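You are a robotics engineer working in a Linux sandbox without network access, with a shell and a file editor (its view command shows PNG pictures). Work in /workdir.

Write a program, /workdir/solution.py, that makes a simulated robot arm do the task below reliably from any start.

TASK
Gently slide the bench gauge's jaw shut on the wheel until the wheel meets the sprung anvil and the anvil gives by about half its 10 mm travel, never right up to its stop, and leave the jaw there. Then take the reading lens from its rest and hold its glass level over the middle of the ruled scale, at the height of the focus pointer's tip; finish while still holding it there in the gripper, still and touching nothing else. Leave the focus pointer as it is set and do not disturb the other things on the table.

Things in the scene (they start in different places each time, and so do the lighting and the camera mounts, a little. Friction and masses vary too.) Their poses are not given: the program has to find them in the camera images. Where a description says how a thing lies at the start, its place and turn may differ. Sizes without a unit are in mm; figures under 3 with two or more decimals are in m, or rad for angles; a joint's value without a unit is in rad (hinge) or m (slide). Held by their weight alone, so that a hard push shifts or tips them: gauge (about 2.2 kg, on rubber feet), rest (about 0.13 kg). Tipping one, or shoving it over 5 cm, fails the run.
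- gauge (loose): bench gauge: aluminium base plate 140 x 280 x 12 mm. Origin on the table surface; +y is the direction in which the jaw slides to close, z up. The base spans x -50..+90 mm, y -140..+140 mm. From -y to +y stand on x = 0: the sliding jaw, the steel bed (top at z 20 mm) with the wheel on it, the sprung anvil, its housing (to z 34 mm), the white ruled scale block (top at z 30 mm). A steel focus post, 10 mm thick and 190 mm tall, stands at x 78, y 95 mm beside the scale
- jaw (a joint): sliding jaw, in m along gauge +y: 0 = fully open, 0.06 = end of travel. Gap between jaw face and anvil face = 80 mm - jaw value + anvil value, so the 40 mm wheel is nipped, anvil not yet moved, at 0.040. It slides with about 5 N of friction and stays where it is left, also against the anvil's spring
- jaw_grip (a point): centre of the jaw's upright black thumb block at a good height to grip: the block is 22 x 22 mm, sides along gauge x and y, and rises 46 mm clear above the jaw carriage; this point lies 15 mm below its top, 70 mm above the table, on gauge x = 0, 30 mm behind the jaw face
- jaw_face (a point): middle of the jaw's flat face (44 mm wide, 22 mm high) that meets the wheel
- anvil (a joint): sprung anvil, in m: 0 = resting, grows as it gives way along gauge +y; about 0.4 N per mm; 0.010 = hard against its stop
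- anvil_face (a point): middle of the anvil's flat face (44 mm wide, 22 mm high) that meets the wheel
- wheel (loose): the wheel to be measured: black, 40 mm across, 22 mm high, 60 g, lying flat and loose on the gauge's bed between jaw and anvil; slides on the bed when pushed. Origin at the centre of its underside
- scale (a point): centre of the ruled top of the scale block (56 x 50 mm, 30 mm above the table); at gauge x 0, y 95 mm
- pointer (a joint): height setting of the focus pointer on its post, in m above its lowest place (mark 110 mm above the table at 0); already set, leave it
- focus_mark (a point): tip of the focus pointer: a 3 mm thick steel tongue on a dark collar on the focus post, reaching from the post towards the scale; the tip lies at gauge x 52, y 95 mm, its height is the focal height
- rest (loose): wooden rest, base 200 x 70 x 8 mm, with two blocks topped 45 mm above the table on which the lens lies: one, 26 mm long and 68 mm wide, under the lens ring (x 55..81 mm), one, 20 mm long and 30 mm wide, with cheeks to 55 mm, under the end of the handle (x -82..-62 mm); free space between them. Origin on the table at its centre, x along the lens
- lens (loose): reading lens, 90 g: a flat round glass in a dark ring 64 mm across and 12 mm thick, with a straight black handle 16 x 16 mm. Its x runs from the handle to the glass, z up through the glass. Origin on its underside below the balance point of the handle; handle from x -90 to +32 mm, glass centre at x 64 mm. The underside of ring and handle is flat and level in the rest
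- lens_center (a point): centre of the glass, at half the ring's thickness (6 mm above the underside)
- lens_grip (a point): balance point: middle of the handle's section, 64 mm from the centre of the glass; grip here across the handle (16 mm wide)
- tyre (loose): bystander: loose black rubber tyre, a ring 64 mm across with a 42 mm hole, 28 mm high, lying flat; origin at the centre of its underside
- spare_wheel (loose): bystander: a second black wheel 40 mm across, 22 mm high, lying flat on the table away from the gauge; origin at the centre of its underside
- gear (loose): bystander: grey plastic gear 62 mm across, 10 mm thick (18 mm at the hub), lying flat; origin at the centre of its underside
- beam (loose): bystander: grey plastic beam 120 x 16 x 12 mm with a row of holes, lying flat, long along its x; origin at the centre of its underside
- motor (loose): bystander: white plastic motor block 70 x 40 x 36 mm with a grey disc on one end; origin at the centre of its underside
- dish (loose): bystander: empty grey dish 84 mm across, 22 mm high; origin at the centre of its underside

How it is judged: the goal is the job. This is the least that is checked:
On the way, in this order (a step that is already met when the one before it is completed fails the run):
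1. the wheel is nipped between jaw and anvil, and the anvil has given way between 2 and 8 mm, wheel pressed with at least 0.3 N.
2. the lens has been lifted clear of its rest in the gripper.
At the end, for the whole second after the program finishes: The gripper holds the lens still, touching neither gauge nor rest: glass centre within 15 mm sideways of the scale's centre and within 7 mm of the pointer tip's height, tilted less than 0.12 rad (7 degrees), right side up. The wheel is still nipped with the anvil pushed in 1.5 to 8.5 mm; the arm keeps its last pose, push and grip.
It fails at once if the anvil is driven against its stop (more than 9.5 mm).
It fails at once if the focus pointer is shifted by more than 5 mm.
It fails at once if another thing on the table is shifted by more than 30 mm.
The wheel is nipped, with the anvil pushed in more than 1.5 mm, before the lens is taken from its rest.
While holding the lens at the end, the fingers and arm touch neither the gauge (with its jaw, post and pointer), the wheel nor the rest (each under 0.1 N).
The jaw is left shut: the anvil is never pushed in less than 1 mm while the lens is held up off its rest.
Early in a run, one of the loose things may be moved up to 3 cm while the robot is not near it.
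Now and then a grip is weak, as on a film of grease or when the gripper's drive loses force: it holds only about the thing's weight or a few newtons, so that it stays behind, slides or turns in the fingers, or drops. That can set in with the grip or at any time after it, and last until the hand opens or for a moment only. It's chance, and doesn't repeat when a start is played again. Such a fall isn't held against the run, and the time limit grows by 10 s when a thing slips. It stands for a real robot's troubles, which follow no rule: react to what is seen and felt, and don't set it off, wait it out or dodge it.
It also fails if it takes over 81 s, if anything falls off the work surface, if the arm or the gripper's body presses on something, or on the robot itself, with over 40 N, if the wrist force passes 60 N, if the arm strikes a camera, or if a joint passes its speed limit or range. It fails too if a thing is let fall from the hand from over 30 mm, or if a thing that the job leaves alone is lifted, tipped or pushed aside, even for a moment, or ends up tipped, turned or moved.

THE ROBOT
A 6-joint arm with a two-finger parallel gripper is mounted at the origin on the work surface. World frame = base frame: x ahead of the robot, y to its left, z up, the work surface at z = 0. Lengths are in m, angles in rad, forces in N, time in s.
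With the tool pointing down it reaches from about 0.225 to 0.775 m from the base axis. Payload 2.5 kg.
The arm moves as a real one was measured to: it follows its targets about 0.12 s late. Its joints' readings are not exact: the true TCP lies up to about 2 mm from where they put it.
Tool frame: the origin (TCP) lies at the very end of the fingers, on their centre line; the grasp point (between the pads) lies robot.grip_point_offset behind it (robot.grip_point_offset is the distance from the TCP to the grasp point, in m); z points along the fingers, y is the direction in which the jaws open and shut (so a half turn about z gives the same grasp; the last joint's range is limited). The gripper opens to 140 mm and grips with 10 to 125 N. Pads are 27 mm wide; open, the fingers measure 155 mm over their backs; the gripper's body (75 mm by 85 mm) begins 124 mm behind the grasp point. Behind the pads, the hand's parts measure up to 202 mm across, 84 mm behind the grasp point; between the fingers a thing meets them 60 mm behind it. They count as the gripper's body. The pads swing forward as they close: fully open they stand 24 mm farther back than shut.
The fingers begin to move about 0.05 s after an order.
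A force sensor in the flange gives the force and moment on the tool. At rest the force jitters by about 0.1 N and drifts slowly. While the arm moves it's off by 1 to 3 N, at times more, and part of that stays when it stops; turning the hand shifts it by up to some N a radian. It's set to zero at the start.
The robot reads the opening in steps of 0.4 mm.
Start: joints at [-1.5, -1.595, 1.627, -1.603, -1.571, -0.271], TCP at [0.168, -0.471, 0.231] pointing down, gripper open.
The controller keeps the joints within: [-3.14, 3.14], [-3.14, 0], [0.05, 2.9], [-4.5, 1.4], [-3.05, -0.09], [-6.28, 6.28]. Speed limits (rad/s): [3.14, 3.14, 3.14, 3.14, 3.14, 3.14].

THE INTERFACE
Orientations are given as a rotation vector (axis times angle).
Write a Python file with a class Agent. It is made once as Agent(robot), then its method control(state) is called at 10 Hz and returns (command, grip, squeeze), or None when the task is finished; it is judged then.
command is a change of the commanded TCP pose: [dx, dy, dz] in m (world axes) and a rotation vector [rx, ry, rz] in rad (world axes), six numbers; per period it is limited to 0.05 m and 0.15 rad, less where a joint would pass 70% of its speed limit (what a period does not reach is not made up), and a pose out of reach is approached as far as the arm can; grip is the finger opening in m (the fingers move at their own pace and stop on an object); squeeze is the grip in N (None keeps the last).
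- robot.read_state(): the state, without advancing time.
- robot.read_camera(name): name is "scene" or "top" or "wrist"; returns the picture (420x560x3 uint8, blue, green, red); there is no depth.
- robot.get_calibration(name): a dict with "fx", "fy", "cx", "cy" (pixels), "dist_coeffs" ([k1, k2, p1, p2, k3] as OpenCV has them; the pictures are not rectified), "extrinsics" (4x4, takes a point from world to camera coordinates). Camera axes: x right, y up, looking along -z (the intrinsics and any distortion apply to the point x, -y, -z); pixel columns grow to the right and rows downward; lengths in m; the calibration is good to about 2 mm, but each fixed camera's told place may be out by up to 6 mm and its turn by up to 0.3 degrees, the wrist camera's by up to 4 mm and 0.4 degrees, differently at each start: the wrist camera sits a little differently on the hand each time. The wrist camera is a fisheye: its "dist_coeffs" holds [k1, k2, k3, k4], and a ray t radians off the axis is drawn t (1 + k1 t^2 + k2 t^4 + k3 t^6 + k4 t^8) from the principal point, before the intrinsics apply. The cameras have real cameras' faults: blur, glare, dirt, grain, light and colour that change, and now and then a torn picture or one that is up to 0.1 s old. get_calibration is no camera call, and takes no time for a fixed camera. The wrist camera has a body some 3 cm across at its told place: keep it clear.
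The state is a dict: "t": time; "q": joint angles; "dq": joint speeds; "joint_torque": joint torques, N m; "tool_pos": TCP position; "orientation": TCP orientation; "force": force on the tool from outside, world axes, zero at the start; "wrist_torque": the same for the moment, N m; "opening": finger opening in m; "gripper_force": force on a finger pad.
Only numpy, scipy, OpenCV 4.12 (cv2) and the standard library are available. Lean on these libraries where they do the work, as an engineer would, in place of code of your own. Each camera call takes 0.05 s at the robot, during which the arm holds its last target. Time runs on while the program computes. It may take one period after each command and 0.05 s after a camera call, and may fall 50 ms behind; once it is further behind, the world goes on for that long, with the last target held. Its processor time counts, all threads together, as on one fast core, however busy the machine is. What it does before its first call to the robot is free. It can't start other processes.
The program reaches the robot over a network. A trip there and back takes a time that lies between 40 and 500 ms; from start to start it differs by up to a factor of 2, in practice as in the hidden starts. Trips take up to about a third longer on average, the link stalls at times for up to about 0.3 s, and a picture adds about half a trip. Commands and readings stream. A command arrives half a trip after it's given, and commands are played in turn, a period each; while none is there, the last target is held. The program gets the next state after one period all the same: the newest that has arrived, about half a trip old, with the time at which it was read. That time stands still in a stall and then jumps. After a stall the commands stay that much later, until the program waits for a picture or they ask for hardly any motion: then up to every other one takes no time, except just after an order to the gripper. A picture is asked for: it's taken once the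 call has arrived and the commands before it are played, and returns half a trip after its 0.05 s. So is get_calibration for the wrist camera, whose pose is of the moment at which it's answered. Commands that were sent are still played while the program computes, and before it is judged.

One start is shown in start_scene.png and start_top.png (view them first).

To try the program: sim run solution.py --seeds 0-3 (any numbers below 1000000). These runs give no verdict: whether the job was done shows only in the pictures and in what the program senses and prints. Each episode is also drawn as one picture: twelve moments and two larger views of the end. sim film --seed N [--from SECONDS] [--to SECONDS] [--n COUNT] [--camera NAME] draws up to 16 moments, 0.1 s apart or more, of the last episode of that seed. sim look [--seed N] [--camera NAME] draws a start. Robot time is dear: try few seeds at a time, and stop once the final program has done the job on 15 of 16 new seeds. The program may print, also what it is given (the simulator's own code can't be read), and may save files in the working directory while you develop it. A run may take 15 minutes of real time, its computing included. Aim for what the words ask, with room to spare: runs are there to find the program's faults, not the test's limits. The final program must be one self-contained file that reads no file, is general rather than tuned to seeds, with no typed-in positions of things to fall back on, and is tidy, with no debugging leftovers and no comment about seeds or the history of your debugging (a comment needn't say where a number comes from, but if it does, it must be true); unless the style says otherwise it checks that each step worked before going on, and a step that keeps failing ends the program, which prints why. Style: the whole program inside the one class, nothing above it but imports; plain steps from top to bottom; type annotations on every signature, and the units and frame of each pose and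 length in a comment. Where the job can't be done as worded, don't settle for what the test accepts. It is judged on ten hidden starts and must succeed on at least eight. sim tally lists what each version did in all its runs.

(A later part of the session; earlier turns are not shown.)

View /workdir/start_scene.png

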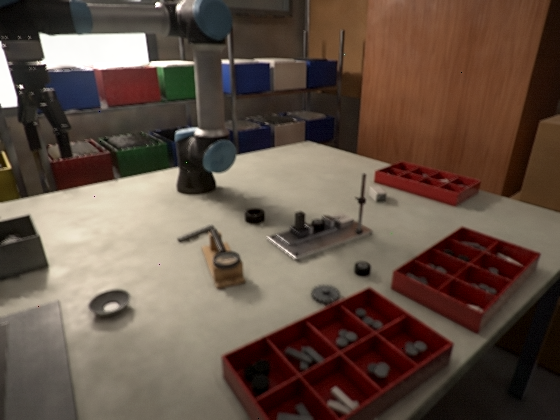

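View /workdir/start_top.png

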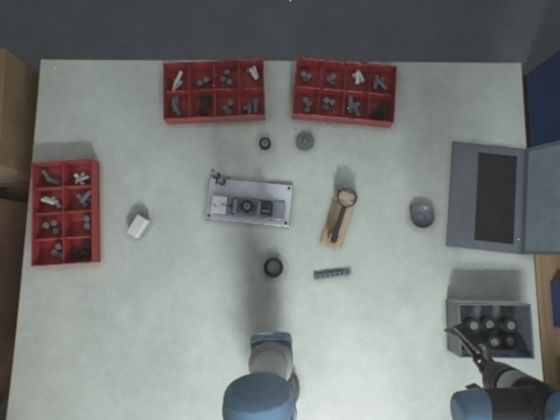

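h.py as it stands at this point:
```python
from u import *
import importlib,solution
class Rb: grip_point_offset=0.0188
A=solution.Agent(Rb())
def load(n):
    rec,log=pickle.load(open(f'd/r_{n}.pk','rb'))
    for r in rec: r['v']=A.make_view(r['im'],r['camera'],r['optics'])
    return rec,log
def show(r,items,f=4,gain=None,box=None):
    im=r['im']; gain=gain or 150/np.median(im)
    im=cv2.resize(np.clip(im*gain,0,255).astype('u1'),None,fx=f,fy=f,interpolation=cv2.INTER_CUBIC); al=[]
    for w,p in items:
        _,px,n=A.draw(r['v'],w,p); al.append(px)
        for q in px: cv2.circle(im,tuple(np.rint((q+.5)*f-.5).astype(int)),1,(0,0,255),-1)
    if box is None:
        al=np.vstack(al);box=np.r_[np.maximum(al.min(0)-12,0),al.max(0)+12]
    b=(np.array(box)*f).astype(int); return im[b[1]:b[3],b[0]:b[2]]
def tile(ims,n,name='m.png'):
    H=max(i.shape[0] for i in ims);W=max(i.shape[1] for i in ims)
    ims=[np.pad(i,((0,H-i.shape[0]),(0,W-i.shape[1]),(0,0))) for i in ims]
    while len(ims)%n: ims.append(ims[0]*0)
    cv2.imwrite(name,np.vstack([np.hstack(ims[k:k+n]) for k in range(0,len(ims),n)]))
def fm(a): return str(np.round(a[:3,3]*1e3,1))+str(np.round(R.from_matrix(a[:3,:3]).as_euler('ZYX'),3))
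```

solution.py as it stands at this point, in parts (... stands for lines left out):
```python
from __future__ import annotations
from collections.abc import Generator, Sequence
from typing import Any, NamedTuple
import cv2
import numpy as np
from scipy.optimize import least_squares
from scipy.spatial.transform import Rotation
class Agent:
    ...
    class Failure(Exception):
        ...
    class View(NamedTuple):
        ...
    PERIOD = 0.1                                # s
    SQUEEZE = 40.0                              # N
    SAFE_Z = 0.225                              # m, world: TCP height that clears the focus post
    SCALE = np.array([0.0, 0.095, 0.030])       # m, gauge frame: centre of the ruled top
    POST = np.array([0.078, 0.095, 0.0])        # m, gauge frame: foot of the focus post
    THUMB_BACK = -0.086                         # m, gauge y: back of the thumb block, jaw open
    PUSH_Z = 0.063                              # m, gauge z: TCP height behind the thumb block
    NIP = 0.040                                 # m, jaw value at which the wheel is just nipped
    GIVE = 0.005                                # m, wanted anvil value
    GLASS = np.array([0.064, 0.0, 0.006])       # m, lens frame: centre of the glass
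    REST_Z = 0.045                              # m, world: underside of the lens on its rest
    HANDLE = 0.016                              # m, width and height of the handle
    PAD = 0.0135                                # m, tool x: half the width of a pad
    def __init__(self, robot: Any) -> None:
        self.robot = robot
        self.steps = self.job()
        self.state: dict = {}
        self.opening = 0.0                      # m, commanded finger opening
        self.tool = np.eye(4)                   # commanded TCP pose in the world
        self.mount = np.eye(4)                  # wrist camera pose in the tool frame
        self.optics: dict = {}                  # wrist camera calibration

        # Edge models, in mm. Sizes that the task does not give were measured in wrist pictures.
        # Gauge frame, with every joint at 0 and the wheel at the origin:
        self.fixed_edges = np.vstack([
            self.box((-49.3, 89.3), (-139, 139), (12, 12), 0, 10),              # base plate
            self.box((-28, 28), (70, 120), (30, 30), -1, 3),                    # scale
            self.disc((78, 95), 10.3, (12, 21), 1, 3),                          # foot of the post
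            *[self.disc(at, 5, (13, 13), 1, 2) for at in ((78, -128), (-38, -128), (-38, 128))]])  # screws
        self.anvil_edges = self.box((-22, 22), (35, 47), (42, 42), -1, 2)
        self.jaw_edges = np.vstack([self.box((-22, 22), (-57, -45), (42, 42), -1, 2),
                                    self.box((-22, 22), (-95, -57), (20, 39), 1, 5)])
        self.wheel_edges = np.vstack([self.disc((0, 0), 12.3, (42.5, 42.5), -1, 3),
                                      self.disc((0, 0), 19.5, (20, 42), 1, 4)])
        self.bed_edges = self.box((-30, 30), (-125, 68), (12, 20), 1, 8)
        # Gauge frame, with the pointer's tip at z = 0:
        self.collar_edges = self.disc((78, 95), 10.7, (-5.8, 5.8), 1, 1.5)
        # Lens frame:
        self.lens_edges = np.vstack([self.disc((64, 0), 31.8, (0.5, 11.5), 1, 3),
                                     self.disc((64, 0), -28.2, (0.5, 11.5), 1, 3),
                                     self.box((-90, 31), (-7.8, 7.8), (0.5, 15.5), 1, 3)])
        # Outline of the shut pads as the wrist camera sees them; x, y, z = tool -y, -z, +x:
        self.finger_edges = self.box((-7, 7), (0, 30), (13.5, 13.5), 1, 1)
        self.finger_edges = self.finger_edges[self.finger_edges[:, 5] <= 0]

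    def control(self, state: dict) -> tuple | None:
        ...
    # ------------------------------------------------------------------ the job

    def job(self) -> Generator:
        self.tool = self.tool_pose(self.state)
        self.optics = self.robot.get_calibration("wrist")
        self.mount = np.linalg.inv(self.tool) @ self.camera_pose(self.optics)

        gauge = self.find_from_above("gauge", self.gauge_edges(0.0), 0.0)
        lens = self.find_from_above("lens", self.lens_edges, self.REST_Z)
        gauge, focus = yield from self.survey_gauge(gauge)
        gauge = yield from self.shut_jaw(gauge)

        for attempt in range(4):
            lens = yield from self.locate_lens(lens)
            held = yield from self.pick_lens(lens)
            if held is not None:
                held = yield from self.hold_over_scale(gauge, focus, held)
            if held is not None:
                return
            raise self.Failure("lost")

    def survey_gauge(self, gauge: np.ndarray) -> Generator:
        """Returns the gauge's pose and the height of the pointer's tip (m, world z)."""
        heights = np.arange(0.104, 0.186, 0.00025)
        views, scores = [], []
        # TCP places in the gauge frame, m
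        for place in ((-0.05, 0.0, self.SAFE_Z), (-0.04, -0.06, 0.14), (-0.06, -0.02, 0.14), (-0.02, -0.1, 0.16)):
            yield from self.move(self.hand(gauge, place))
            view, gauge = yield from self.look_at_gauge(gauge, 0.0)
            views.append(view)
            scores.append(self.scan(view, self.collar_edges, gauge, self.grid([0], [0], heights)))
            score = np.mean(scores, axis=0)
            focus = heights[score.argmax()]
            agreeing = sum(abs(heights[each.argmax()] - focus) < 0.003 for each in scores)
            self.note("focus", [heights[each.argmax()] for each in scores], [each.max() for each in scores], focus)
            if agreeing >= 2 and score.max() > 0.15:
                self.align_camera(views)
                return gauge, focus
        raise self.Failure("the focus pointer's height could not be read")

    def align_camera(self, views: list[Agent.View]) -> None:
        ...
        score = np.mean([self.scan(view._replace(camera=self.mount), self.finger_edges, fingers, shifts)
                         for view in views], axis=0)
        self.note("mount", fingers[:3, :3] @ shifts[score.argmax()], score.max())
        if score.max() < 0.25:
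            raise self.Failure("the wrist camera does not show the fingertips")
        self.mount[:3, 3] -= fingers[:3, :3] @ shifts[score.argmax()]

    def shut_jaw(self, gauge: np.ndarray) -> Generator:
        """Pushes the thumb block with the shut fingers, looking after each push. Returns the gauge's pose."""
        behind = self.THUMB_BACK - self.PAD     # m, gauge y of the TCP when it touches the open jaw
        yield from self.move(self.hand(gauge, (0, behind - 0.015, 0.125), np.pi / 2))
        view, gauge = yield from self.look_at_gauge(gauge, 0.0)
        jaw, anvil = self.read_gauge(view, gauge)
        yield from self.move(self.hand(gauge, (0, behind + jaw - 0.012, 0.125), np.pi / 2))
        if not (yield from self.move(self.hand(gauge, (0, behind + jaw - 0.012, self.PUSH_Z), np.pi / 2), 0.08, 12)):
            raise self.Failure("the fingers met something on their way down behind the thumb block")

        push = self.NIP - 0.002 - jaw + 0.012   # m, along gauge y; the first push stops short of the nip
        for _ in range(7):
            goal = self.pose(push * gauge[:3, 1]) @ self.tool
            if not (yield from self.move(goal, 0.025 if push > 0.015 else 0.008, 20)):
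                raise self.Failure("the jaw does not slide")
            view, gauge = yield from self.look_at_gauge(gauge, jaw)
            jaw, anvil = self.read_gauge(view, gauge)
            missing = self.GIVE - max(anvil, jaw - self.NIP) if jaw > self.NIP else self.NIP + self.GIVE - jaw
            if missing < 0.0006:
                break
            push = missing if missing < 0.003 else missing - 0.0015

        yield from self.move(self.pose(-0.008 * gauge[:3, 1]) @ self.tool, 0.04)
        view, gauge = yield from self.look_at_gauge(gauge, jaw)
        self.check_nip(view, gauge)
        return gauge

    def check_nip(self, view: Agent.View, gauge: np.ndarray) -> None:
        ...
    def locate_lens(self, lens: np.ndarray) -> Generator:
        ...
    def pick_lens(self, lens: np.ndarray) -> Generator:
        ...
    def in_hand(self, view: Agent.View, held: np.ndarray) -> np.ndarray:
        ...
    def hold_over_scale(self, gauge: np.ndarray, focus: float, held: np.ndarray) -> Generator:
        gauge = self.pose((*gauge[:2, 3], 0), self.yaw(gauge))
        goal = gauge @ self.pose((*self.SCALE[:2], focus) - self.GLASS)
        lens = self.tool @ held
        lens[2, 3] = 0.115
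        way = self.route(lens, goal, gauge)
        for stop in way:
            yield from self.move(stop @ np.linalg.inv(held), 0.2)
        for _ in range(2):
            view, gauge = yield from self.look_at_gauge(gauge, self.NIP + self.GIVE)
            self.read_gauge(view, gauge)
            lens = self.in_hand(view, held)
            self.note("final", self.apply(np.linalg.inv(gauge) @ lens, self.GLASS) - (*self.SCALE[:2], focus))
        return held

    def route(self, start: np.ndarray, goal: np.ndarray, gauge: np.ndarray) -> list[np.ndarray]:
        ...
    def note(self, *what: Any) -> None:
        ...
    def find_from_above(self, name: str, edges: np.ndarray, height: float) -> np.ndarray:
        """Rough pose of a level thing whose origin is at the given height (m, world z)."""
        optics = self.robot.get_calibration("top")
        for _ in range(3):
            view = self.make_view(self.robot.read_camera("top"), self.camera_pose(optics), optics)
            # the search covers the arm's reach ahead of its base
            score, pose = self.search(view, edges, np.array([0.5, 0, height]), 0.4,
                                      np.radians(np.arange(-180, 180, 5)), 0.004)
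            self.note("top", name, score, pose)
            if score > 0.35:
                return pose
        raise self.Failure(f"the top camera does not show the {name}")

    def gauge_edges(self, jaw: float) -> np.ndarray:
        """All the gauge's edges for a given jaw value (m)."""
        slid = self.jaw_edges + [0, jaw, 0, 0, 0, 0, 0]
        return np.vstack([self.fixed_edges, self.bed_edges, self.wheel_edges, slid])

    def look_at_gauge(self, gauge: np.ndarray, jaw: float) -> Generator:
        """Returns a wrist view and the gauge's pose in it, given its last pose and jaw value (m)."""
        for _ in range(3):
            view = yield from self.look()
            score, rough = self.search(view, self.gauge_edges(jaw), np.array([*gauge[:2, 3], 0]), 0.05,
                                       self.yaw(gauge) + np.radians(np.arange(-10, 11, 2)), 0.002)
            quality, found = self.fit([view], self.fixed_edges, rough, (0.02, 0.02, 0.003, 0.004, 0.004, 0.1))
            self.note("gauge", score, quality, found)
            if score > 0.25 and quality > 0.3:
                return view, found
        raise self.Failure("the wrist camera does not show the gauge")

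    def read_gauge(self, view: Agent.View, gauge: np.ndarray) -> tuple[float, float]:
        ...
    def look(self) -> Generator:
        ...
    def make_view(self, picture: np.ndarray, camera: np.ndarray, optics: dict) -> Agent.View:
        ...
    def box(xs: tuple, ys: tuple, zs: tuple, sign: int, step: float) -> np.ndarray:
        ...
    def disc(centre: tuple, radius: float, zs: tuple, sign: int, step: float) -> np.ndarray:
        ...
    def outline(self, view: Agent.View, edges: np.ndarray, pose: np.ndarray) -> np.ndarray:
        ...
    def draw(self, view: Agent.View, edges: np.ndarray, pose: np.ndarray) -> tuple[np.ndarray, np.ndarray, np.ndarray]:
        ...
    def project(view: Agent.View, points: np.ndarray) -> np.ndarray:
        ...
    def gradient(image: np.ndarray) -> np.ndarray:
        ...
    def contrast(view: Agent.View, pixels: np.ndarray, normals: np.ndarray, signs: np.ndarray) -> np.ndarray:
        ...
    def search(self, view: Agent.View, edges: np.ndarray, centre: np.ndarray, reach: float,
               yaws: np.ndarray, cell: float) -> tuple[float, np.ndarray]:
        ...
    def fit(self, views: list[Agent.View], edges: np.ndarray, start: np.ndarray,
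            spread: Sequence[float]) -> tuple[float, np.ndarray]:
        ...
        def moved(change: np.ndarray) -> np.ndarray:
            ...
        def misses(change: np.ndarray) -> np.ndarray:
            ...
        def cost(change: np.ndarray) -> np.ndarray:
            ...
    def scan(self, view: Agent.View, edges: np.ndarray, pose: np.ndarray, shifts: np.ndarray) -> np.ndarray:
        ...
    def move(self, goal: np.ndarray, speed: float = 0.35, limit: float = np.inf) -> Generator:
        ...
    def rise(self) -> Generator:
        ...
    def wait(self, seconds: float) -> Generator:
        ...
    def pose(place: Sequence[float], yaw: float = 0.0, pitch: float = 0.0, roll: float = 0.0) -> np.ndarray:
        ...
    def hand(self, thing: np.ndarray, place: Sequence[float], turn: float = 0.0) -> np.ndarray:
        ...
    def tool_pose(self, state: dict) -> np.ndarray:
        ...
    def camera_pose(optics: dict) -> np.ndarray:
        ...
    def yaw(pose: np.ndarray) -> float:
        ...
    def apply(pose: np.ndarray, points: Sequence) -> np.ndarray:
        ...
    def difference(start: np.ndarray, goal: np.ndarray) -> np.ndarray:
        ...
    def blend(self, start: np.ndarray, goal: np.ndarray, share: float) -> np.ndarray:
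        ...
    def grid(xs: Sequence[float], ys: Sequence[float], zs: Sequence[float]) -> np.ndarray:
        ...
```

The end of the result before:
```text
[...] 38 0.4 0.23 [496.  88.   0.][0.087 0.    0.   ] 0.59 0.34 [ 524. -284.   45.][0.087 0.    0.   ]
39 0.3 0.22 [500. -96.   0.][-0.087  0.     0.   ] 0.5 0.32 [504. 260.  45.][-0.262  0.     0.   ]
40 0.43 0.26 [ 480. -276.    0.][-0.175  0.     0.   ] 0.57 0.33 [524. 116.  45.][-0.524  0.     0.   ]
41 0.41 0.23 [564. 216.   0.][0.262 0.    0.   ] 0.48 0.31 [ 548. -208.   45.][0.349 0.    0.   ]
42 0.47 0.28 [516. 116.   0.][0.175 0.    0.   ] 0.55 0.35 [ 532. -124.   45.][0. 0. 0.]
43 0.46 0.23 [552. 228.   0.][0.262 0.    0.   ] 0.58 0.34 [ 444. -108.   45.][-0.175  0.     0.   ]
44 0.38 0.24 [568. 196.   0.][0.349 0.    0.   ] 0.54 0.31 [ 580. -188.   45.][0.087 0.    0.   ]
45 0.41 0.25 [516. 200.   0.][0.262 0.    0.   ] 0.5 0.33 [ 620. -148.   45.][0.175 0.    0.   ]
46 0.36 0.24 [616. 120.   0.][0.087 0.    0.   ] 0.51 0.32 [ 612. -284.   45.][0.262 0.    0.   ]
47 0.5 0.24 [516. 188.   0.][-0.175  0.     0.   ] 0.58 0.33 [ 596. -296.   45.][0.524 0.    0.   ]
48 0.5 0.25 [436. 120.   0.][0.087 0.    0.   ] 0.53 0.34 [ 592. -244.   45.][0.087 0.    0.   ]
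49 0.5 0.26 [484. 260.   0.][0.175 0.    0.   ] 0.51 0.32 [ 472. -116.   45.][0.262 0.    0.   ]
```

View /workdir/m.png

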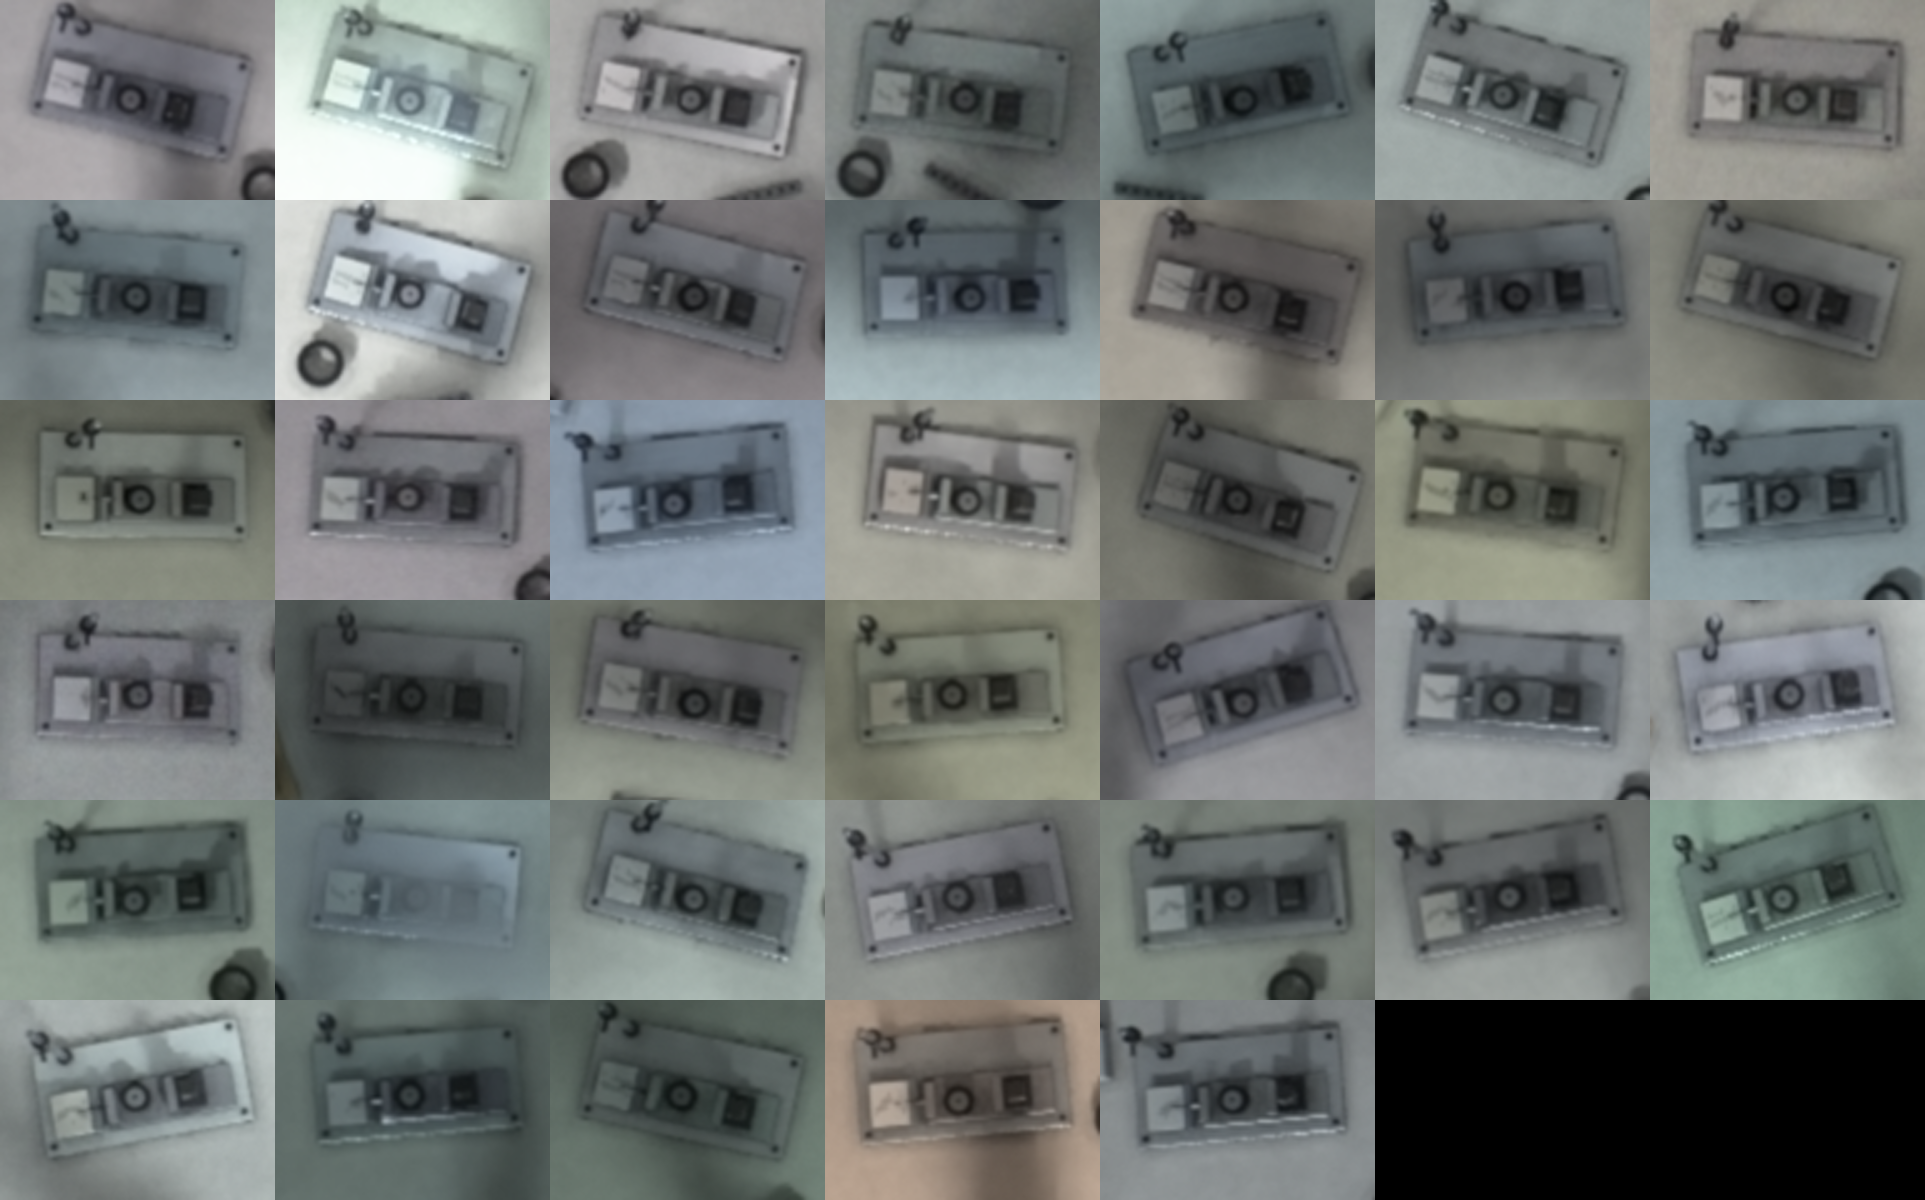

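```bash
cd /workdir; cat > t5.py <<'E'
from h import *
rec,_=load(28128); r=rec[0]
yaws=np.radians(np.arange(-180,180,5))
F=A.fixed_edges
base=lambda st:A.box((-50,90),(-140,140),(0,12),1,st)
M={'a':np.vstack([F,base(6)]),'b':np.vstack([F,base(6),A.bed_edges,A.wheel_edges]),'c':np.vstack([F,base(10),A.wheel_edges]),'d':np.vstack([F,base(10)]),'e':np.vstack([F,base(8),A.anvil_edges[::2],A.bed_edges])}
for k,e in M.items():
  o=[]
  for s in range(10,50):
    im=cv2.imread(f'tops/{s}.png'); v=A.make_view(im,r['camera'],r['optics'])
    res=[A.search(v,e,np.array([.5,0,0]),.4,[y],.004) for y in yaws]
    sc,p=max(res,key=lambda a:a[0])
    sec=max(a for a,q in res if np.linalg.norm(q[:3,3]-p[:3,3])>.06 or abs(np.angle(np.exp(1j*(A.yaw(q)-A.yaw(p)))))>.6)
    o.append((sc,sec,sc/sec,abs(A.yaw(p))))
  o=np.array(o);print(k,o.min(0),o.mean(0),o.max(0))
E
python3 t5.py
```

```text
a [0.3181 0.2848 1.0004 0.    ] [0.4315 0.339  1.2801 0.6327] [0.5858 0.4416 1.7933 3.1416]
b [0.2773 0.221  1.0462 0.    ] [0.4158 0.265  1.5785 0.1462] [0.5269 0.3249 2.0722 0.3491]
c [0.2689 0.2341 1.007  0.    ] [0.4089 0.2714 1.5168 0.1484] [0.527  0.363  1.9749 0.3491]
d [0.2932 0.2644 1.0278 0.    ] [0.4434 0.3282 1.3591 0.2902] [0.5965 0.4162 1.9172 3.1416]
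e [0.2991 0.2352 1.2315 0.    ] [0.4505 0.2654 1.6998 0.1462] [0.58   0.3183 2.3125 0.3491]
```

```bash
cd /workdir; python3 - <<'E'
s=open('t5.py').read()
s=s.replace("180,5)","180,3)")
import re
s=re.sub(r"M=\{.*\n","""E_=[F,base(8),A.anvil_edges[::2],A.bed_edges]
car=A.box((-22,22),(-88,-50),(20,39),1,4)
M={'e':np.vstack(E_),'f':np.vstack(E_+[car]),'g':np.vstack(E_+[car,A.disc((0,0),19.5,(20,42),1,4)])}
""",s)
open('t5.py','w').write(s)
E
python3 t5.py
```

```text
e [0.3176 0.2338 1.2224 0.    ] [0.4582 0.2658 1.7263 0.1466] [0.5901 0.3183 2.3529 0.3665]
f [0.3153 0.2247 1.3334 0.    ] [0.4708 0.2609 1.8085 0.1479] [0.5904 0.2891 2.3019 0.3665]
g [0.3118 0.2222 1.2773 0.    ] [0.459  0.2603 1.7674 0.1518] [0.5631 0.2889 2.3021 0.3665]
```

```bash
cd /workdir; python3 - <<'E'
s=open('solution.py').read()
a=s.index("    def gauge_edges("); b=s.index("    def look_at_gauge")
s=s[:a]+s[b:]
s=s.replace("""        self.bed_edges = self.box((-30, 30), (-125, 68), (12, 20), 1, 8)
""","""        self.gauge_edges = np.vstack([
            self.fixed_edges, self.anvil_edges[::2],
            self.box((-50, 90), (-140, 140), (0, 12), 1, 8),                    # base plate's silhouette
            self.box((-30, 30), (-125, 68), (12, 20), 1, 8),                    # bed
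            self.box((-22, 22), (-88, -50), (20, 39), 1, 4)])                   # jaw carriage, nearly open
""")
s=s.replace("self.gauge_edges(0.0)","self.gauge_edges").replace("self.gauge_edges(jaw)","self.gauge_edges")
s=s.replace("look_at_gauge(gauge, 0.0)","look_at_gauge(gauge)").replace("look_at_gauge(gauge, jaw)","look_at_gauge(gauge)").replace("look_at_gauge(gauge, self.NIP + self.GIVE)","look_at_gauge(gauge)").replace("gauge: np.ndarray, jaw: float)","gauge: np.ndarray)")
s=s.replace("-180, 180, 5","-180, 180, 4").replace("score > 0.35","score > 0.28").replace("score > 0.25 and","score > 0.2 and")
open('solution.py','w').write(s)
E
cat solution.py tail.py > dev.py; sim run dev.py --seeds 10-14 | cut -c1-170;  sim run dev.py --seeds 39| cut -c1-170
```

```text
seed 10: ran (33.68 s, 1.92 s of it while the program computed)
  peaks (forces smoothed over 0.04 s; joint_speed as a share of its limit): {'wrist_N': 6.67, 'joint_speed': 0.36}
  printed:
    0.0 top gauge 0.5039 [508. 116.   0.][-0.209  0.     0.   ]
    0.0 top lens 0.5478 [ 592. -224.   45.][0.14 0.   0.  ]
    4.5 gauge 0.4003 0.8009 [502.8 121.4  -2.5][-0.203  0.     0.   ]
    4.5 focus [0.1483] [0.5224] 0.1483
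    5.9 gauge 0.4515 0.885 [502.3 120.7  -2.2][-0.202  0.001  0.   ]
    5.9 focus [0.1483 0.1513] [0.5224 0.4805] 0.1508
    5.9 mount [-0.0032 -0.0003  0.    ] 0.7928
    8.8 gauge 0.4406 0.8496 [503.9 118.2  -2.2][-0.203  0.001 -0.001]
    8.8 read 0.0166 0.0 [-0.0015  0.0055  0.    ] 0.6434 0.5887 0.6792 -0.6923
    13.2 gauge 0.4145 0.3451 [510.2 115.7   1.3][-0.142 -0.    -0.001]
    13.2 read 0.0395 0.0006 [-0.0065  0.014   0.    ] 0.3009 0.3888 0.5924 -6.5129
    14.7 gauge 0.3931 0.4425 [507.7 116.2   1.3][-0.166 -0.001 -0.003]
    14.7 read 0.043 0.002 [-0.004   0.0175  0.    ] 0.2681 0.4754 0.6021 -6.7264
    15.8 gauge 0.3823 0.3673 [510.4 116.2   1.1][-0.141 -0.001  0.   ]
    15.8 read 0.0448 0.0034 [-0.0065  0.0195  0.    ] 0.303 0.3821 0.6006 -7.7369
    17.0 gauge 0.3962 0.3894 [507.5 116.1   1.5][-0.168 -0.    -0.002]
    17.0 read 0.0447 0.0038 [-0.004   0.0195  0.    ] 0.301 0.5004 0.5724 -1.1331
    20.5 lens 0.6439 0.7963 [ 594.2 -222.4   42.1][0.124 0.    0.001]
    21.9 lens 0.6938 0.7778 [ 593.4 -222.9   41.2][ 0.125 -0.     0.002]
    24.9 in hand 0.844 [-0.8  0.7  2.2][-0.     0.093  0.009] [-0.0006  0.0006 -0.0038] 0.0145 40.9503
    26.1 in hand 0.8369 [-1.   0.8  1.3][0.    0.088 0.009] [-0.0008  0.0006 -0.0044] 0.0145 40.5096
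    31.4 gauge 0.3683 0.792 [505.8 119.6  -2.6][-0.203  0.001  0.   ]
    31.4 read 0.0429 0.0039 [-0.0015  0.0175  0.    ] 0.5498 0.598 0.6695 -1.3897
    31.4 in hand 0.7376 [-1.   0.7  2.3][-0.     0.098  0.006] [-0.0007  0.0007 -0.004 ] 0.0145 40.5147
    31.4 final [-0.0018 -0.0026 -0.0015]
    32.1 gauge 0.3439 0.7876 [505.8 119.7  -2.5][-0.203  0.001  0.001]
    32.1 read 0.0429 0.004 [-0.0015  0.0175  0.    ] 0.5518 0.5954 0.6705 -1.4666
    32.1 in hand 0.7447 [-1.1  0.7  2.4][-0.     0.1    0.006] [-0.0007  0.0007 -0.004 ] 0.0145 40.514
    32.1 final [-0.0018 -0.0026 -0.0015]
    saved d/r_51604.pk
seed 11: ran (34.33 s, 1.49 s of it while the program computed)
  peaks (forces smoothed over 0.04 s; joint_speed as a share of its limit): {'wrist_N': 7.44, 'joint_speed': 0.37}
  printed:
    0.0 top gauge 0.4674 [440.  80.   0.][-0.279  0.     0.   ]
    0.0 top lens 0.5055 [ 564. -220.   45.][-0.489  0.     0.   ]
    4.1 gauge 0.5106 0.7788 [436.3  82.1  -0.9][-0.278 -0.    -0.   ]
    4.1 focus [0.1268] [0.6035] 0.1268
    5.4 gauge 0.5094 0.8451 [436.   81.9  -1.6][-0.277  0.    -0.002]
    5.4 focus [0.1268 0.1285] [0.6035 0.6975] 0.128
    5.4 mount [-0.0042  0.0039  0.    ] 0.7488
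    8.3 gauge 0.536 0.8673 [441.3  84.2  -1.1][-0.276  0.    -0.001]
    8.3 read 0.0109 0.0004 [0.0005 0.0065 0.    ] 0.5758 0.5905 0.7124 2.757
    13.2 gauge 0.4157 0.7478 [441.   84.7  -1.8][-0.277 -0.001 -0.001]
    13.2 read 0.0365 -0.0001 [0.0005 0.012  0.    ] 0.4443 0.6415 0.6436 -2.8872
    15.3 gauge 0.3931 0.323 [445.6  83.7  -1.9][-0.234 -0.001  0.   ]
    15.3 read 0.0434 0.0039 [-0.0035  0.019   0.    ] 0.2337 0.3752 0.6213 -4.1966
    16.2 gauge 0.3817 0.6195 [441.3  84.5  -1.5][-0.274 -0.001 -0.001]
    16.2 read 0.0446 0.0049 [0.   0.02 0.  ] 0.4429 0.6472 0.6162 -5.0455
    17.2 gauge 0.3791 0.7257 [441.1  84.4  -1.5][-0.276 -0.    -0.001]
    17.2 read 0.0444 0.0048 [0.0005 0.0205 0.    ] 0.4805 0.6544 0.5866 2.9034
    21.5 lens 0.6975 0.9074 [ 573.2 -219.8   41.6][-0.532  0.     0.   ]
    22.9 lens 0.6889 0.7963 [ 572.9 -219.4   41. ][-0.533 -0.     0.001]
    25.8 in hand 0.8582 [-0.5  0.6  3. ][0.002 0.11  0.01 ] [ 0.0001  0.0007 -0.0041] 0.0145 40.7515
    26.9 in hand 0.8652 [-0.8  0.5  1.4][0.003 0.093 0.012] [-0.0001  0.0008 -0.0046] 0.0145 40.2921
    32.1 gauge 0.3534 0.7522 [441.4  84.9  -1.4][-0.277  0.001 -0.   ]
    32.1 read 0.045 0.005 [0.0005 0.0195 0.    ] 0.5299 0.5964 0.5935 0.4124
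    32.1 in hand 0.7872 [-0.9  0.4  1.6][0.002 0.097 0.007] [-0.0005  0.0006 -0.0046] 0.0145 40.2854
    32.1 final [-0.001  -0.0002 -0.0032]
    32.8 gauge 0.3506 0.7611 [441.4  84.9  -1.3][-0.278  0.001 -0.   ]
    32.8 read 0.045 0.005 [0.0005 0.0195 0.    ] 0.5329 0.5926 0.5946 0.3605
    32.8 in hand 0.7943 [-0.9  0.4  1.7][0.002 0.099 0.007] [-0.0005  0.0006 -0.0046] 0.0145 40.285
    32.8 final [-0.0011 -0.0002 -0.0033]
    saved d/r_53153.pk
seed 12: ran (32.19 s, 1.72 s of it while the program computed)
  peaks (forces smoothed over 0.04 s; joint_speed as a share of its limit): {'wrist_N': 9.33, 'joint_speed': 0.53}
  printed:
    0.0 top gauge 0.4267 [ 468. -112.    0.][-0.14  0.    0.  ]
    0.0 top lens 0.524 [544. 264.  45.][-0.209  0.     0.   ]
    3.6 gauge 0.3366 0.4646 [ 469.  -111.8    1.3][-0.122 -0.     0.001]
    3.6 focus [0.104] [0.3268] 0.104
    4.9 gauge 0.3115 0.3584 [ 468.4 -112.9    1.2][-0.118  0.    -0.   ]
    4.9 focus [0.104 0.104] [0.3268 0.6027] 0.104
    4.9 mount [-0.0011  0.0018  0.    ] 0.7661
    7.8 gauge 0.3236 0.385 [ 467.9 -110.8   -0.2][-0.116  0.001 -0.001]
    7.8 read 0.0141 -0.0004 [-0.0065 -0.0025  0.    ] 0.4087 0.4526 0.7042 0.1536
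    12.5 gauge 0.307 0.7257 [ 460.9 -109.6    0.4][-0.187 -0.001  0.001]
    12.5 read 0.0386 -0.0003 [0.0005 0.013  0.    ] 0.5657 0.7168 0.5891 -4.9706
    14.2 gauge 0.3222 0.677 [ 460.9 -109.1    0.1][-0.186  0.     0.002]
    14.2 read 0.0427 0.0031 [0.0005 0.0175 0.    ] 0.5665 0.7332 0.6025 -6.6805
    15.2 gauge 0.3121 0.6637 [ 460.5 -109.4    1.1][-0.191 -0.001 -0.001]
    15.2 read 0.0448 0.005 [0.001  0.0195 0.    ] 0.5518 0.751 0.5966 -7.2968
    16.3 gauge 0.2704 0.7212 [ 460.5 -109.7    1.5][-0.191 -0.001 -0.002]
    16.3 read 0.0446 0.0051 [0.001  0.0195 0.    ] 0.5779 0.7247 0.6292 0.4751
    20.4 lens 0.6644 0.8102 [544.9 265.1  44.5][-0.173  0.     0.001]
    21.7 lens 0.6954 0.7731 [544.2 264.4  44.6][-0.172  0.     0.001]
    24.7 in hand 0.8227 [-0.5  0.6  5.2][0.    0.066 0.006] [-0.0002  0.0006  0.001 ] 0.0153 17.8639
    25.8 in hand 0.8582 [-0.7  0.4  4.3][0.001 0.061 0.007] [-0.0004  0.0005  0.0004] 0.0153 17.5688
    29.9 gauge 0.2774 0.3407 [ 468.9 -109.5   -0.9][-0.122  0.     0.002]
    29.9 read 0.0425 0.0036 [-0.0045  0.0175  0.    ] 0.3231 0.3265 0.7081 -0.5804
    29.9 in hand 0.8298 [-0.7  0.4  5.6][0.    0.082 0.005] [-0.0003  0.0005  0.0003] 0.0153 17.5673
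    29.9 final [-0.0022 -0.0009  0.0011]
    30.6 gauge 0.2841 0.3451 [ 468.2 -109.6   -0.8][-0.131 -0.     0.001]
    30.6 read 0.0427 0.0047 [-0.004  0.018  0.   ] 0.3367 0.3413 0.6992 -0.4513
    30.6 in hand 0.8298 [-0.7  0.4  5.5][0.    0.081 0.005] [-0.0003  0.0005  0.0003] 0.0153 17.5666
    30.6 final [-0.0023 -0.0007  0.001 ]
    saved d/r_79416.pk
seed 13: ran (32.29 s, 1.79 s of it while the program computed)
  peaks (forces smoothed over 0.04 s; joint_speed as a share of its limit): {'wrist_N': 8.4, 'joint_speed': 0.51}
  printed:
    0.0 top gauge 0.419 [ 496. -164.    0.][-0.14  0.    0.  ]
    0.0 top lens 0.5534 [516. 228.  45.][-0.419  0.     0.   ]
    3.6 gauge 0.3457 0.6239 [ 492.3 -169.2    2. ][-0.116  0.    -0.   ]
    3.6 focus [0.1195] [0.6088] 0.1195
    5.0 gauge 0.3897 0.6062 [ 491.8 -169.2    1.1][-0.114  0.001 -0.001]
    5.0 focus [0.1195 0.1225] [0.6088 0.7039] 0.122
    5.0 mount [-0.0028  0.0039  0.    ] 0.5512
    8.0 gauge 0.3953 0.6903 [ 491.2 -162.1    2.2][-0.132  0.    -0.   ]
    8.0 read 0.0171 -0.0003 [ 0.0035 -0.0025  0.    ] 0.6499 0.6198 0.7081 -0.1734
    12.4 gauge 0.3445 0.7035 [ 490.8 -162.2    1.6][-0.135 -0.001 -0.   ]
    12.4 read 0.0391 -0.0003 [0.0035 0.015  0.    ] 0.4658 0.6535 0.6473 -6.4948
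    13.9 gauge 0.342 0.7478 [ 490.5 -162.1    1.5][-0.139 -0.001  0.   ]
    13.9 read 0.0431 0.0036 [0.004 0.019 0.   ] 0.4785 0.6811 0.6326 -7.9628
    14.9 gauge 0.3335 0.7168 [ 490.5 -162.     1.4][-0.139 -0.001 -0.   ]
    14.9 read 0.0444 0.0048 [0.004  0.0205 0.    ] 0.4896 0.6991 0.6223 -7.7867
    16.0 gauge 0.3277 0.3982 [ 495.  -162.1   -0.3][-0.093  0.    -0.   ]
    16.0 read 0.0432 0.0041 [0.    0.019 0.   ] 0.2988 0.4941 0.628 -0.7102
    20.3 lens 0.6904 0.8796 [513.4 227.2  44.6][-0.416 -0.    -0.   ]
    21.9 lens 0.6848 0.8241 [512.3 227.4  44.3][-0.416 -0.     0.001]
    24.9 in hand 0.8511 [-1.1 -0.   5.2][0.    0.09  0.008] [-0.0007  0.0003 -0.0006] 0.0145 40.5213
    26.1 in hand 0.9007 [-1.1 -0.2  4.7][0.    0.086 0.008] [-0.0009  0.0001 -0.0009] 0.0145 40.0282
    30.0 gauge 0.257 0.7345 [ 492.8 -164.9    1.7][-0.138 -0.001 -0.003]
    30.0 read 0.0451 0.0063 [0.004  0.0195 0.    ] 0.5562 0.5372 0.6692 -1.6797
    30.0 in hand 0.9007 [-1.2 -0.1  5.2][-0.002  0.087  0.005] [-0.0009 -0.0001 -0.0004] 0.0145 40.0308
    30.0 final [-0.0033  0.0023 -0.0018]
    30.7 gauge 0.2541 0.7345 [ 492.7 -164.9    1.7][-0.138 -0.001 -0.003]
    30.7 read 0.0451 0.0063 [0.004  0.0195 0.    ] 0.5582 0.5401 0.6652 -1.7347
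    30.7 in hand 0.8936 [-1.2 -0.1  5.1][-0.001  0.086  0.005] [-0.0009 -0.0001 -0.0004] 0.0145 40.0319
    30.7 final [-0.0032  0.0024 -0.0019]
    saved d/r_26410.pk
seed 14: ran (34.23 s, 2.18 s of it while the program computed)
  peaks (forces smoothed over 0.04 s; joint_speed as a share of its limit): {'wrist_N': 8.34, 'joint_speed': 0.52}
  printed:
    0.0 top gauge 0.5124 [ 512. -292.    0.][0.209 0.    0.   ]
    0.0 top lens 0.5209 [544. 184.  45.][0.209 0.    0.   ]
    3.7 gauge 0.4608 0.7743 [ 513.4 -295.6    0.4][ 0.223 -0.001 -0.001]
    3.7 focus [0.1458] [0.6106] 0.1458
    5.1 gauge 0.4025 0.8319 [ 512.6 -296.4    1.1][ 0.222 -0.001 -0.001]
    5.1 focus [0.1458 0.147 ] [0.6106 0.7178] 0.1468
    5.1 mount [-0.0035  0.0028  0.    ] 0.8123
    8.0 gauge 0.4354 0.8628 [ 513.7 -293.1    0.8][ 0.223 -0.001 -0.001]
    8.0 read 0.0098 0.0002 [-0.005   0.0065  0.    ] 0.5602 0.5794 0.6295 0.9754
    12.8 gauge 0.3425 0.7345 [ 514.4 -292.6    0.2][ 0.227 -0.002 -0.   ]
    12.8 read 0.0379 -0.0003 [-0.0055  0.013   0.    ] 0.4662 0.603 0.5673 -4.7314
    14.6 gauge 0.3543 0.7566 [ 514.  -292.4    0.4][ 0.224 -0.002 -0.001]
    14.6 read 0.043 0.0031 [-0.0055  0.018   0.    ] 0.4825 0.6304 0.5905 -5.602
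    15.6 gauge 0.3401 0.6991 [ 514.  -291.4   -0. ][ 0.227 -0.002 -0.001]
    15.6 read 0.0438 0.0039 [-0.0055  0.019   0.    ] 0.4694 0.6289 0.5804 -6.5272
    16.5 gauge 0.3282 0.7301 [ 513.8 -291.4    0.2][ 0.224 -0.002  0.   ]
    16.5 read 0.0448 0.005 [-0.0055  0.02    0.    ] 0.4827 0.6394 0.5825 -6.6191
    17.6 gauge 0.3205 0.6858 [ 514.  -291.5    0.1][ 0.228 -0.001 -0.   ]
    17.6 read 0.0448 0.0052 [-0.006  0.02   0.   ] 0.4707 0.6355 0.5801 1.1579
    21.6 lens 0.6418 0.8519 [549.7 183.   43. ][0.274 0.    0.001]
    22.9 lens 0.6591 0.7454 [548.8 182.1  42.7][ 0.274 -0.     0.001]
    25.9 in hand 0.8014 [-0.9  0.5  3.9][-0.002  0.08   0.004] [-0.0007  0.0001 -0.0013] 0.0145 40.6144
    27.0 in hand 0.8652 [-1.1  0.5  4.2][-0.002  0.093  0.005] [-0.0008  0.0001 -0.0018] 0.0145 40.1049
    32.0 gauge 0.3464 0.7168 [ 515.9 -291.1    1.1][ 0.221 -0.002 -0.001]
    32.0 read 0.0451 0.0054 [-0.0055  0.0195  0.    ] 0.5389 0.5951 0.6592 0.5053
    32.0 in hand 0.7589 [-1.   0.3  3.4][0.    0.083 0.006] [-0.0008  0.0001 -0.0019] 0.0145 40.1043
    32.0 final [-0.0031  0.0001 -0.003 ]
    32.6 gauge 0.3451 0.6814 [ 515.8 -291.1    1.2][ 0.221 -0.002 -0.   ]
    32.6 read 0.0451 0.0054 [-0.0055  0.02    0.    ] 0.5398 0.5897 0.6589 0.5519
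    32.6 in hand 0.7376 [-1.   0.3  3.5][-0.     0.085  0.006] [-0.0008  0.0001 -0.002 ] 0.0145 40.1047
    32.6 final [-0.003   0.0001 -0.0031]
    saved d/r_95085.pk
seed 10 drawn, picture: /workdir/pics/film_9_10.png
seed 11 drawn, picture: /workdir/pics/film_9_11.png
seed 12 drawn, picture: /workdir/pics/film_9_12.png
seed 13 drawn, picture: /workdir/pics/film_9_13.png
seed 14 drawn, picture: /workdir/pics/film_9_14.png
5 run
seed 39: ran (32.15 s, 1.97 s of it while the program computed)
  peaks (forces smoothed over 0.04 s; joint_speed as a share of its limit): {'wrist_N': 7.76, 'joint_speed': 0.51}
  printed:
    0.0 top gauge 0.3052 [ 520. -128.    0.][-0.07  0.    0.  ]
    0.0 top lens 0.4897 [528. 232.  45.][-0.279  0.     0.   ]
    3.6 gauge 0.3767 0.9558 [ 511.6 -125.4   -0.9][-0.108  0.    -0.   ]
    3.6 focus [0.1473] [0.6136] 0.1473
    5.0 gauge 0.4086 0.9027 [ 511.1 -125.8   -0.4][-0.108  0.001  0.001]
    5.0 focus [0.1473 0.1483] [0.6136 0.6533] 0.148
    5.0 mount [-0.0004  0.0039  0.    ] 0.7956
    7.9 gauge 0.3743 0.9071 [ 510.6 -122.8   -0.9][-0.108 -0.    -0.002]
    7.9 read 0.0114 -0.0001 [0.002 0.    0.   ] 0.6488 0.5604 0.7313 -0.8486
    12.8 gauge 0.3627 0.6681 [ 511.2 -122.7   -0.4][-0.105 -0.    -0.003]
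    12.8 read 0.0375 0.0 [0.002  0.0125 0.    ] 0.5367 0.5528 0.6902 -7.1275
    14.6 gauge 0.3401 0.3496 [ 514.2 -123.4    1. ][-0.074 -0.001 -0.001]
    14.6 read 0.0439 0.0036 [-0.0005  0.019   0.    ] 0.3428 0.4754 0.6652 -8.6918
    15.6 gauge 0.3474 0.354 [ 514.5 -123.7    1.9][-0.071 -0.001 -0.001]
    15.6 read 0.0453 0.0047 [-0.0005  0.0205  0.    ] 0.3267 0.4571 0.6633 -8.5031
    16.6 gauge 0.3335 0.3451 [ 514.6 -123.8    1.5][-0.071 -0.001 -0.   ]
    16.6 read 0.0448 0.005 [-0.001  0.02   0.   ] 0.3228 0.4462 0.6378 -0.9361
    20.8 lens 0.6638 0.8056 [526.6 238.7  41.7][-0.249  0.001  0.001]
    22.1 lens 0.6781 0.7917 [526.1 237.9  41.9][-0.253  0.     0.002]
    25.0 in hand 0.8369 [-0.1  0.7  2.5][-0.001  0.071  0.007] [ 0.0003  0.0005 -0.002 ] 0.0145 40.5497
    26.2 in hand 0.8511 [-0.3  0.4  1.7][-0.     0.059  0.009] [ 0.      0.0003 -0.0021] 0.0145 40.1008
    29.9 gauge 0.3239 0.7832 [ 512.5 -122.    -0.8][-0.108  0.    -0.001]
    29.9 read 0.0442 0.0043 [0.002 0.019 0.   ] 0.5811 0.6227 0.7045 0.1861
    29.9 in hand 0.7872 [-0.2  0.4  2.8][0.    0.078 0.006] [ 0.0001  0.0003 -0.0022] 0.0145 40.1218
    29.9 final [-0.0013 -0.0015 -0.0013]
    30.6 gauge 0.3174 0.7788 [ 512.5 -122.    -0.7][-0.108  0.    -0.002]
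    30.6 read 0.0442 0.0042 [0.002 0.019 0.   ] 0.5787 0.6209 0.7042 0.3288
    30.6 in hand 0.773 [-0.2  0.4  2.8][0.    0.078 0.006] [ 0.0001  0.0003 -0.0023] 0.0145 40.1211
    30.6 final [-0.0012 -0.0015 -0.0014]
    saved d/r_48889.pk
seed 39 drawn, picture: /workdir/pics/film_10_39.png
1 run
```

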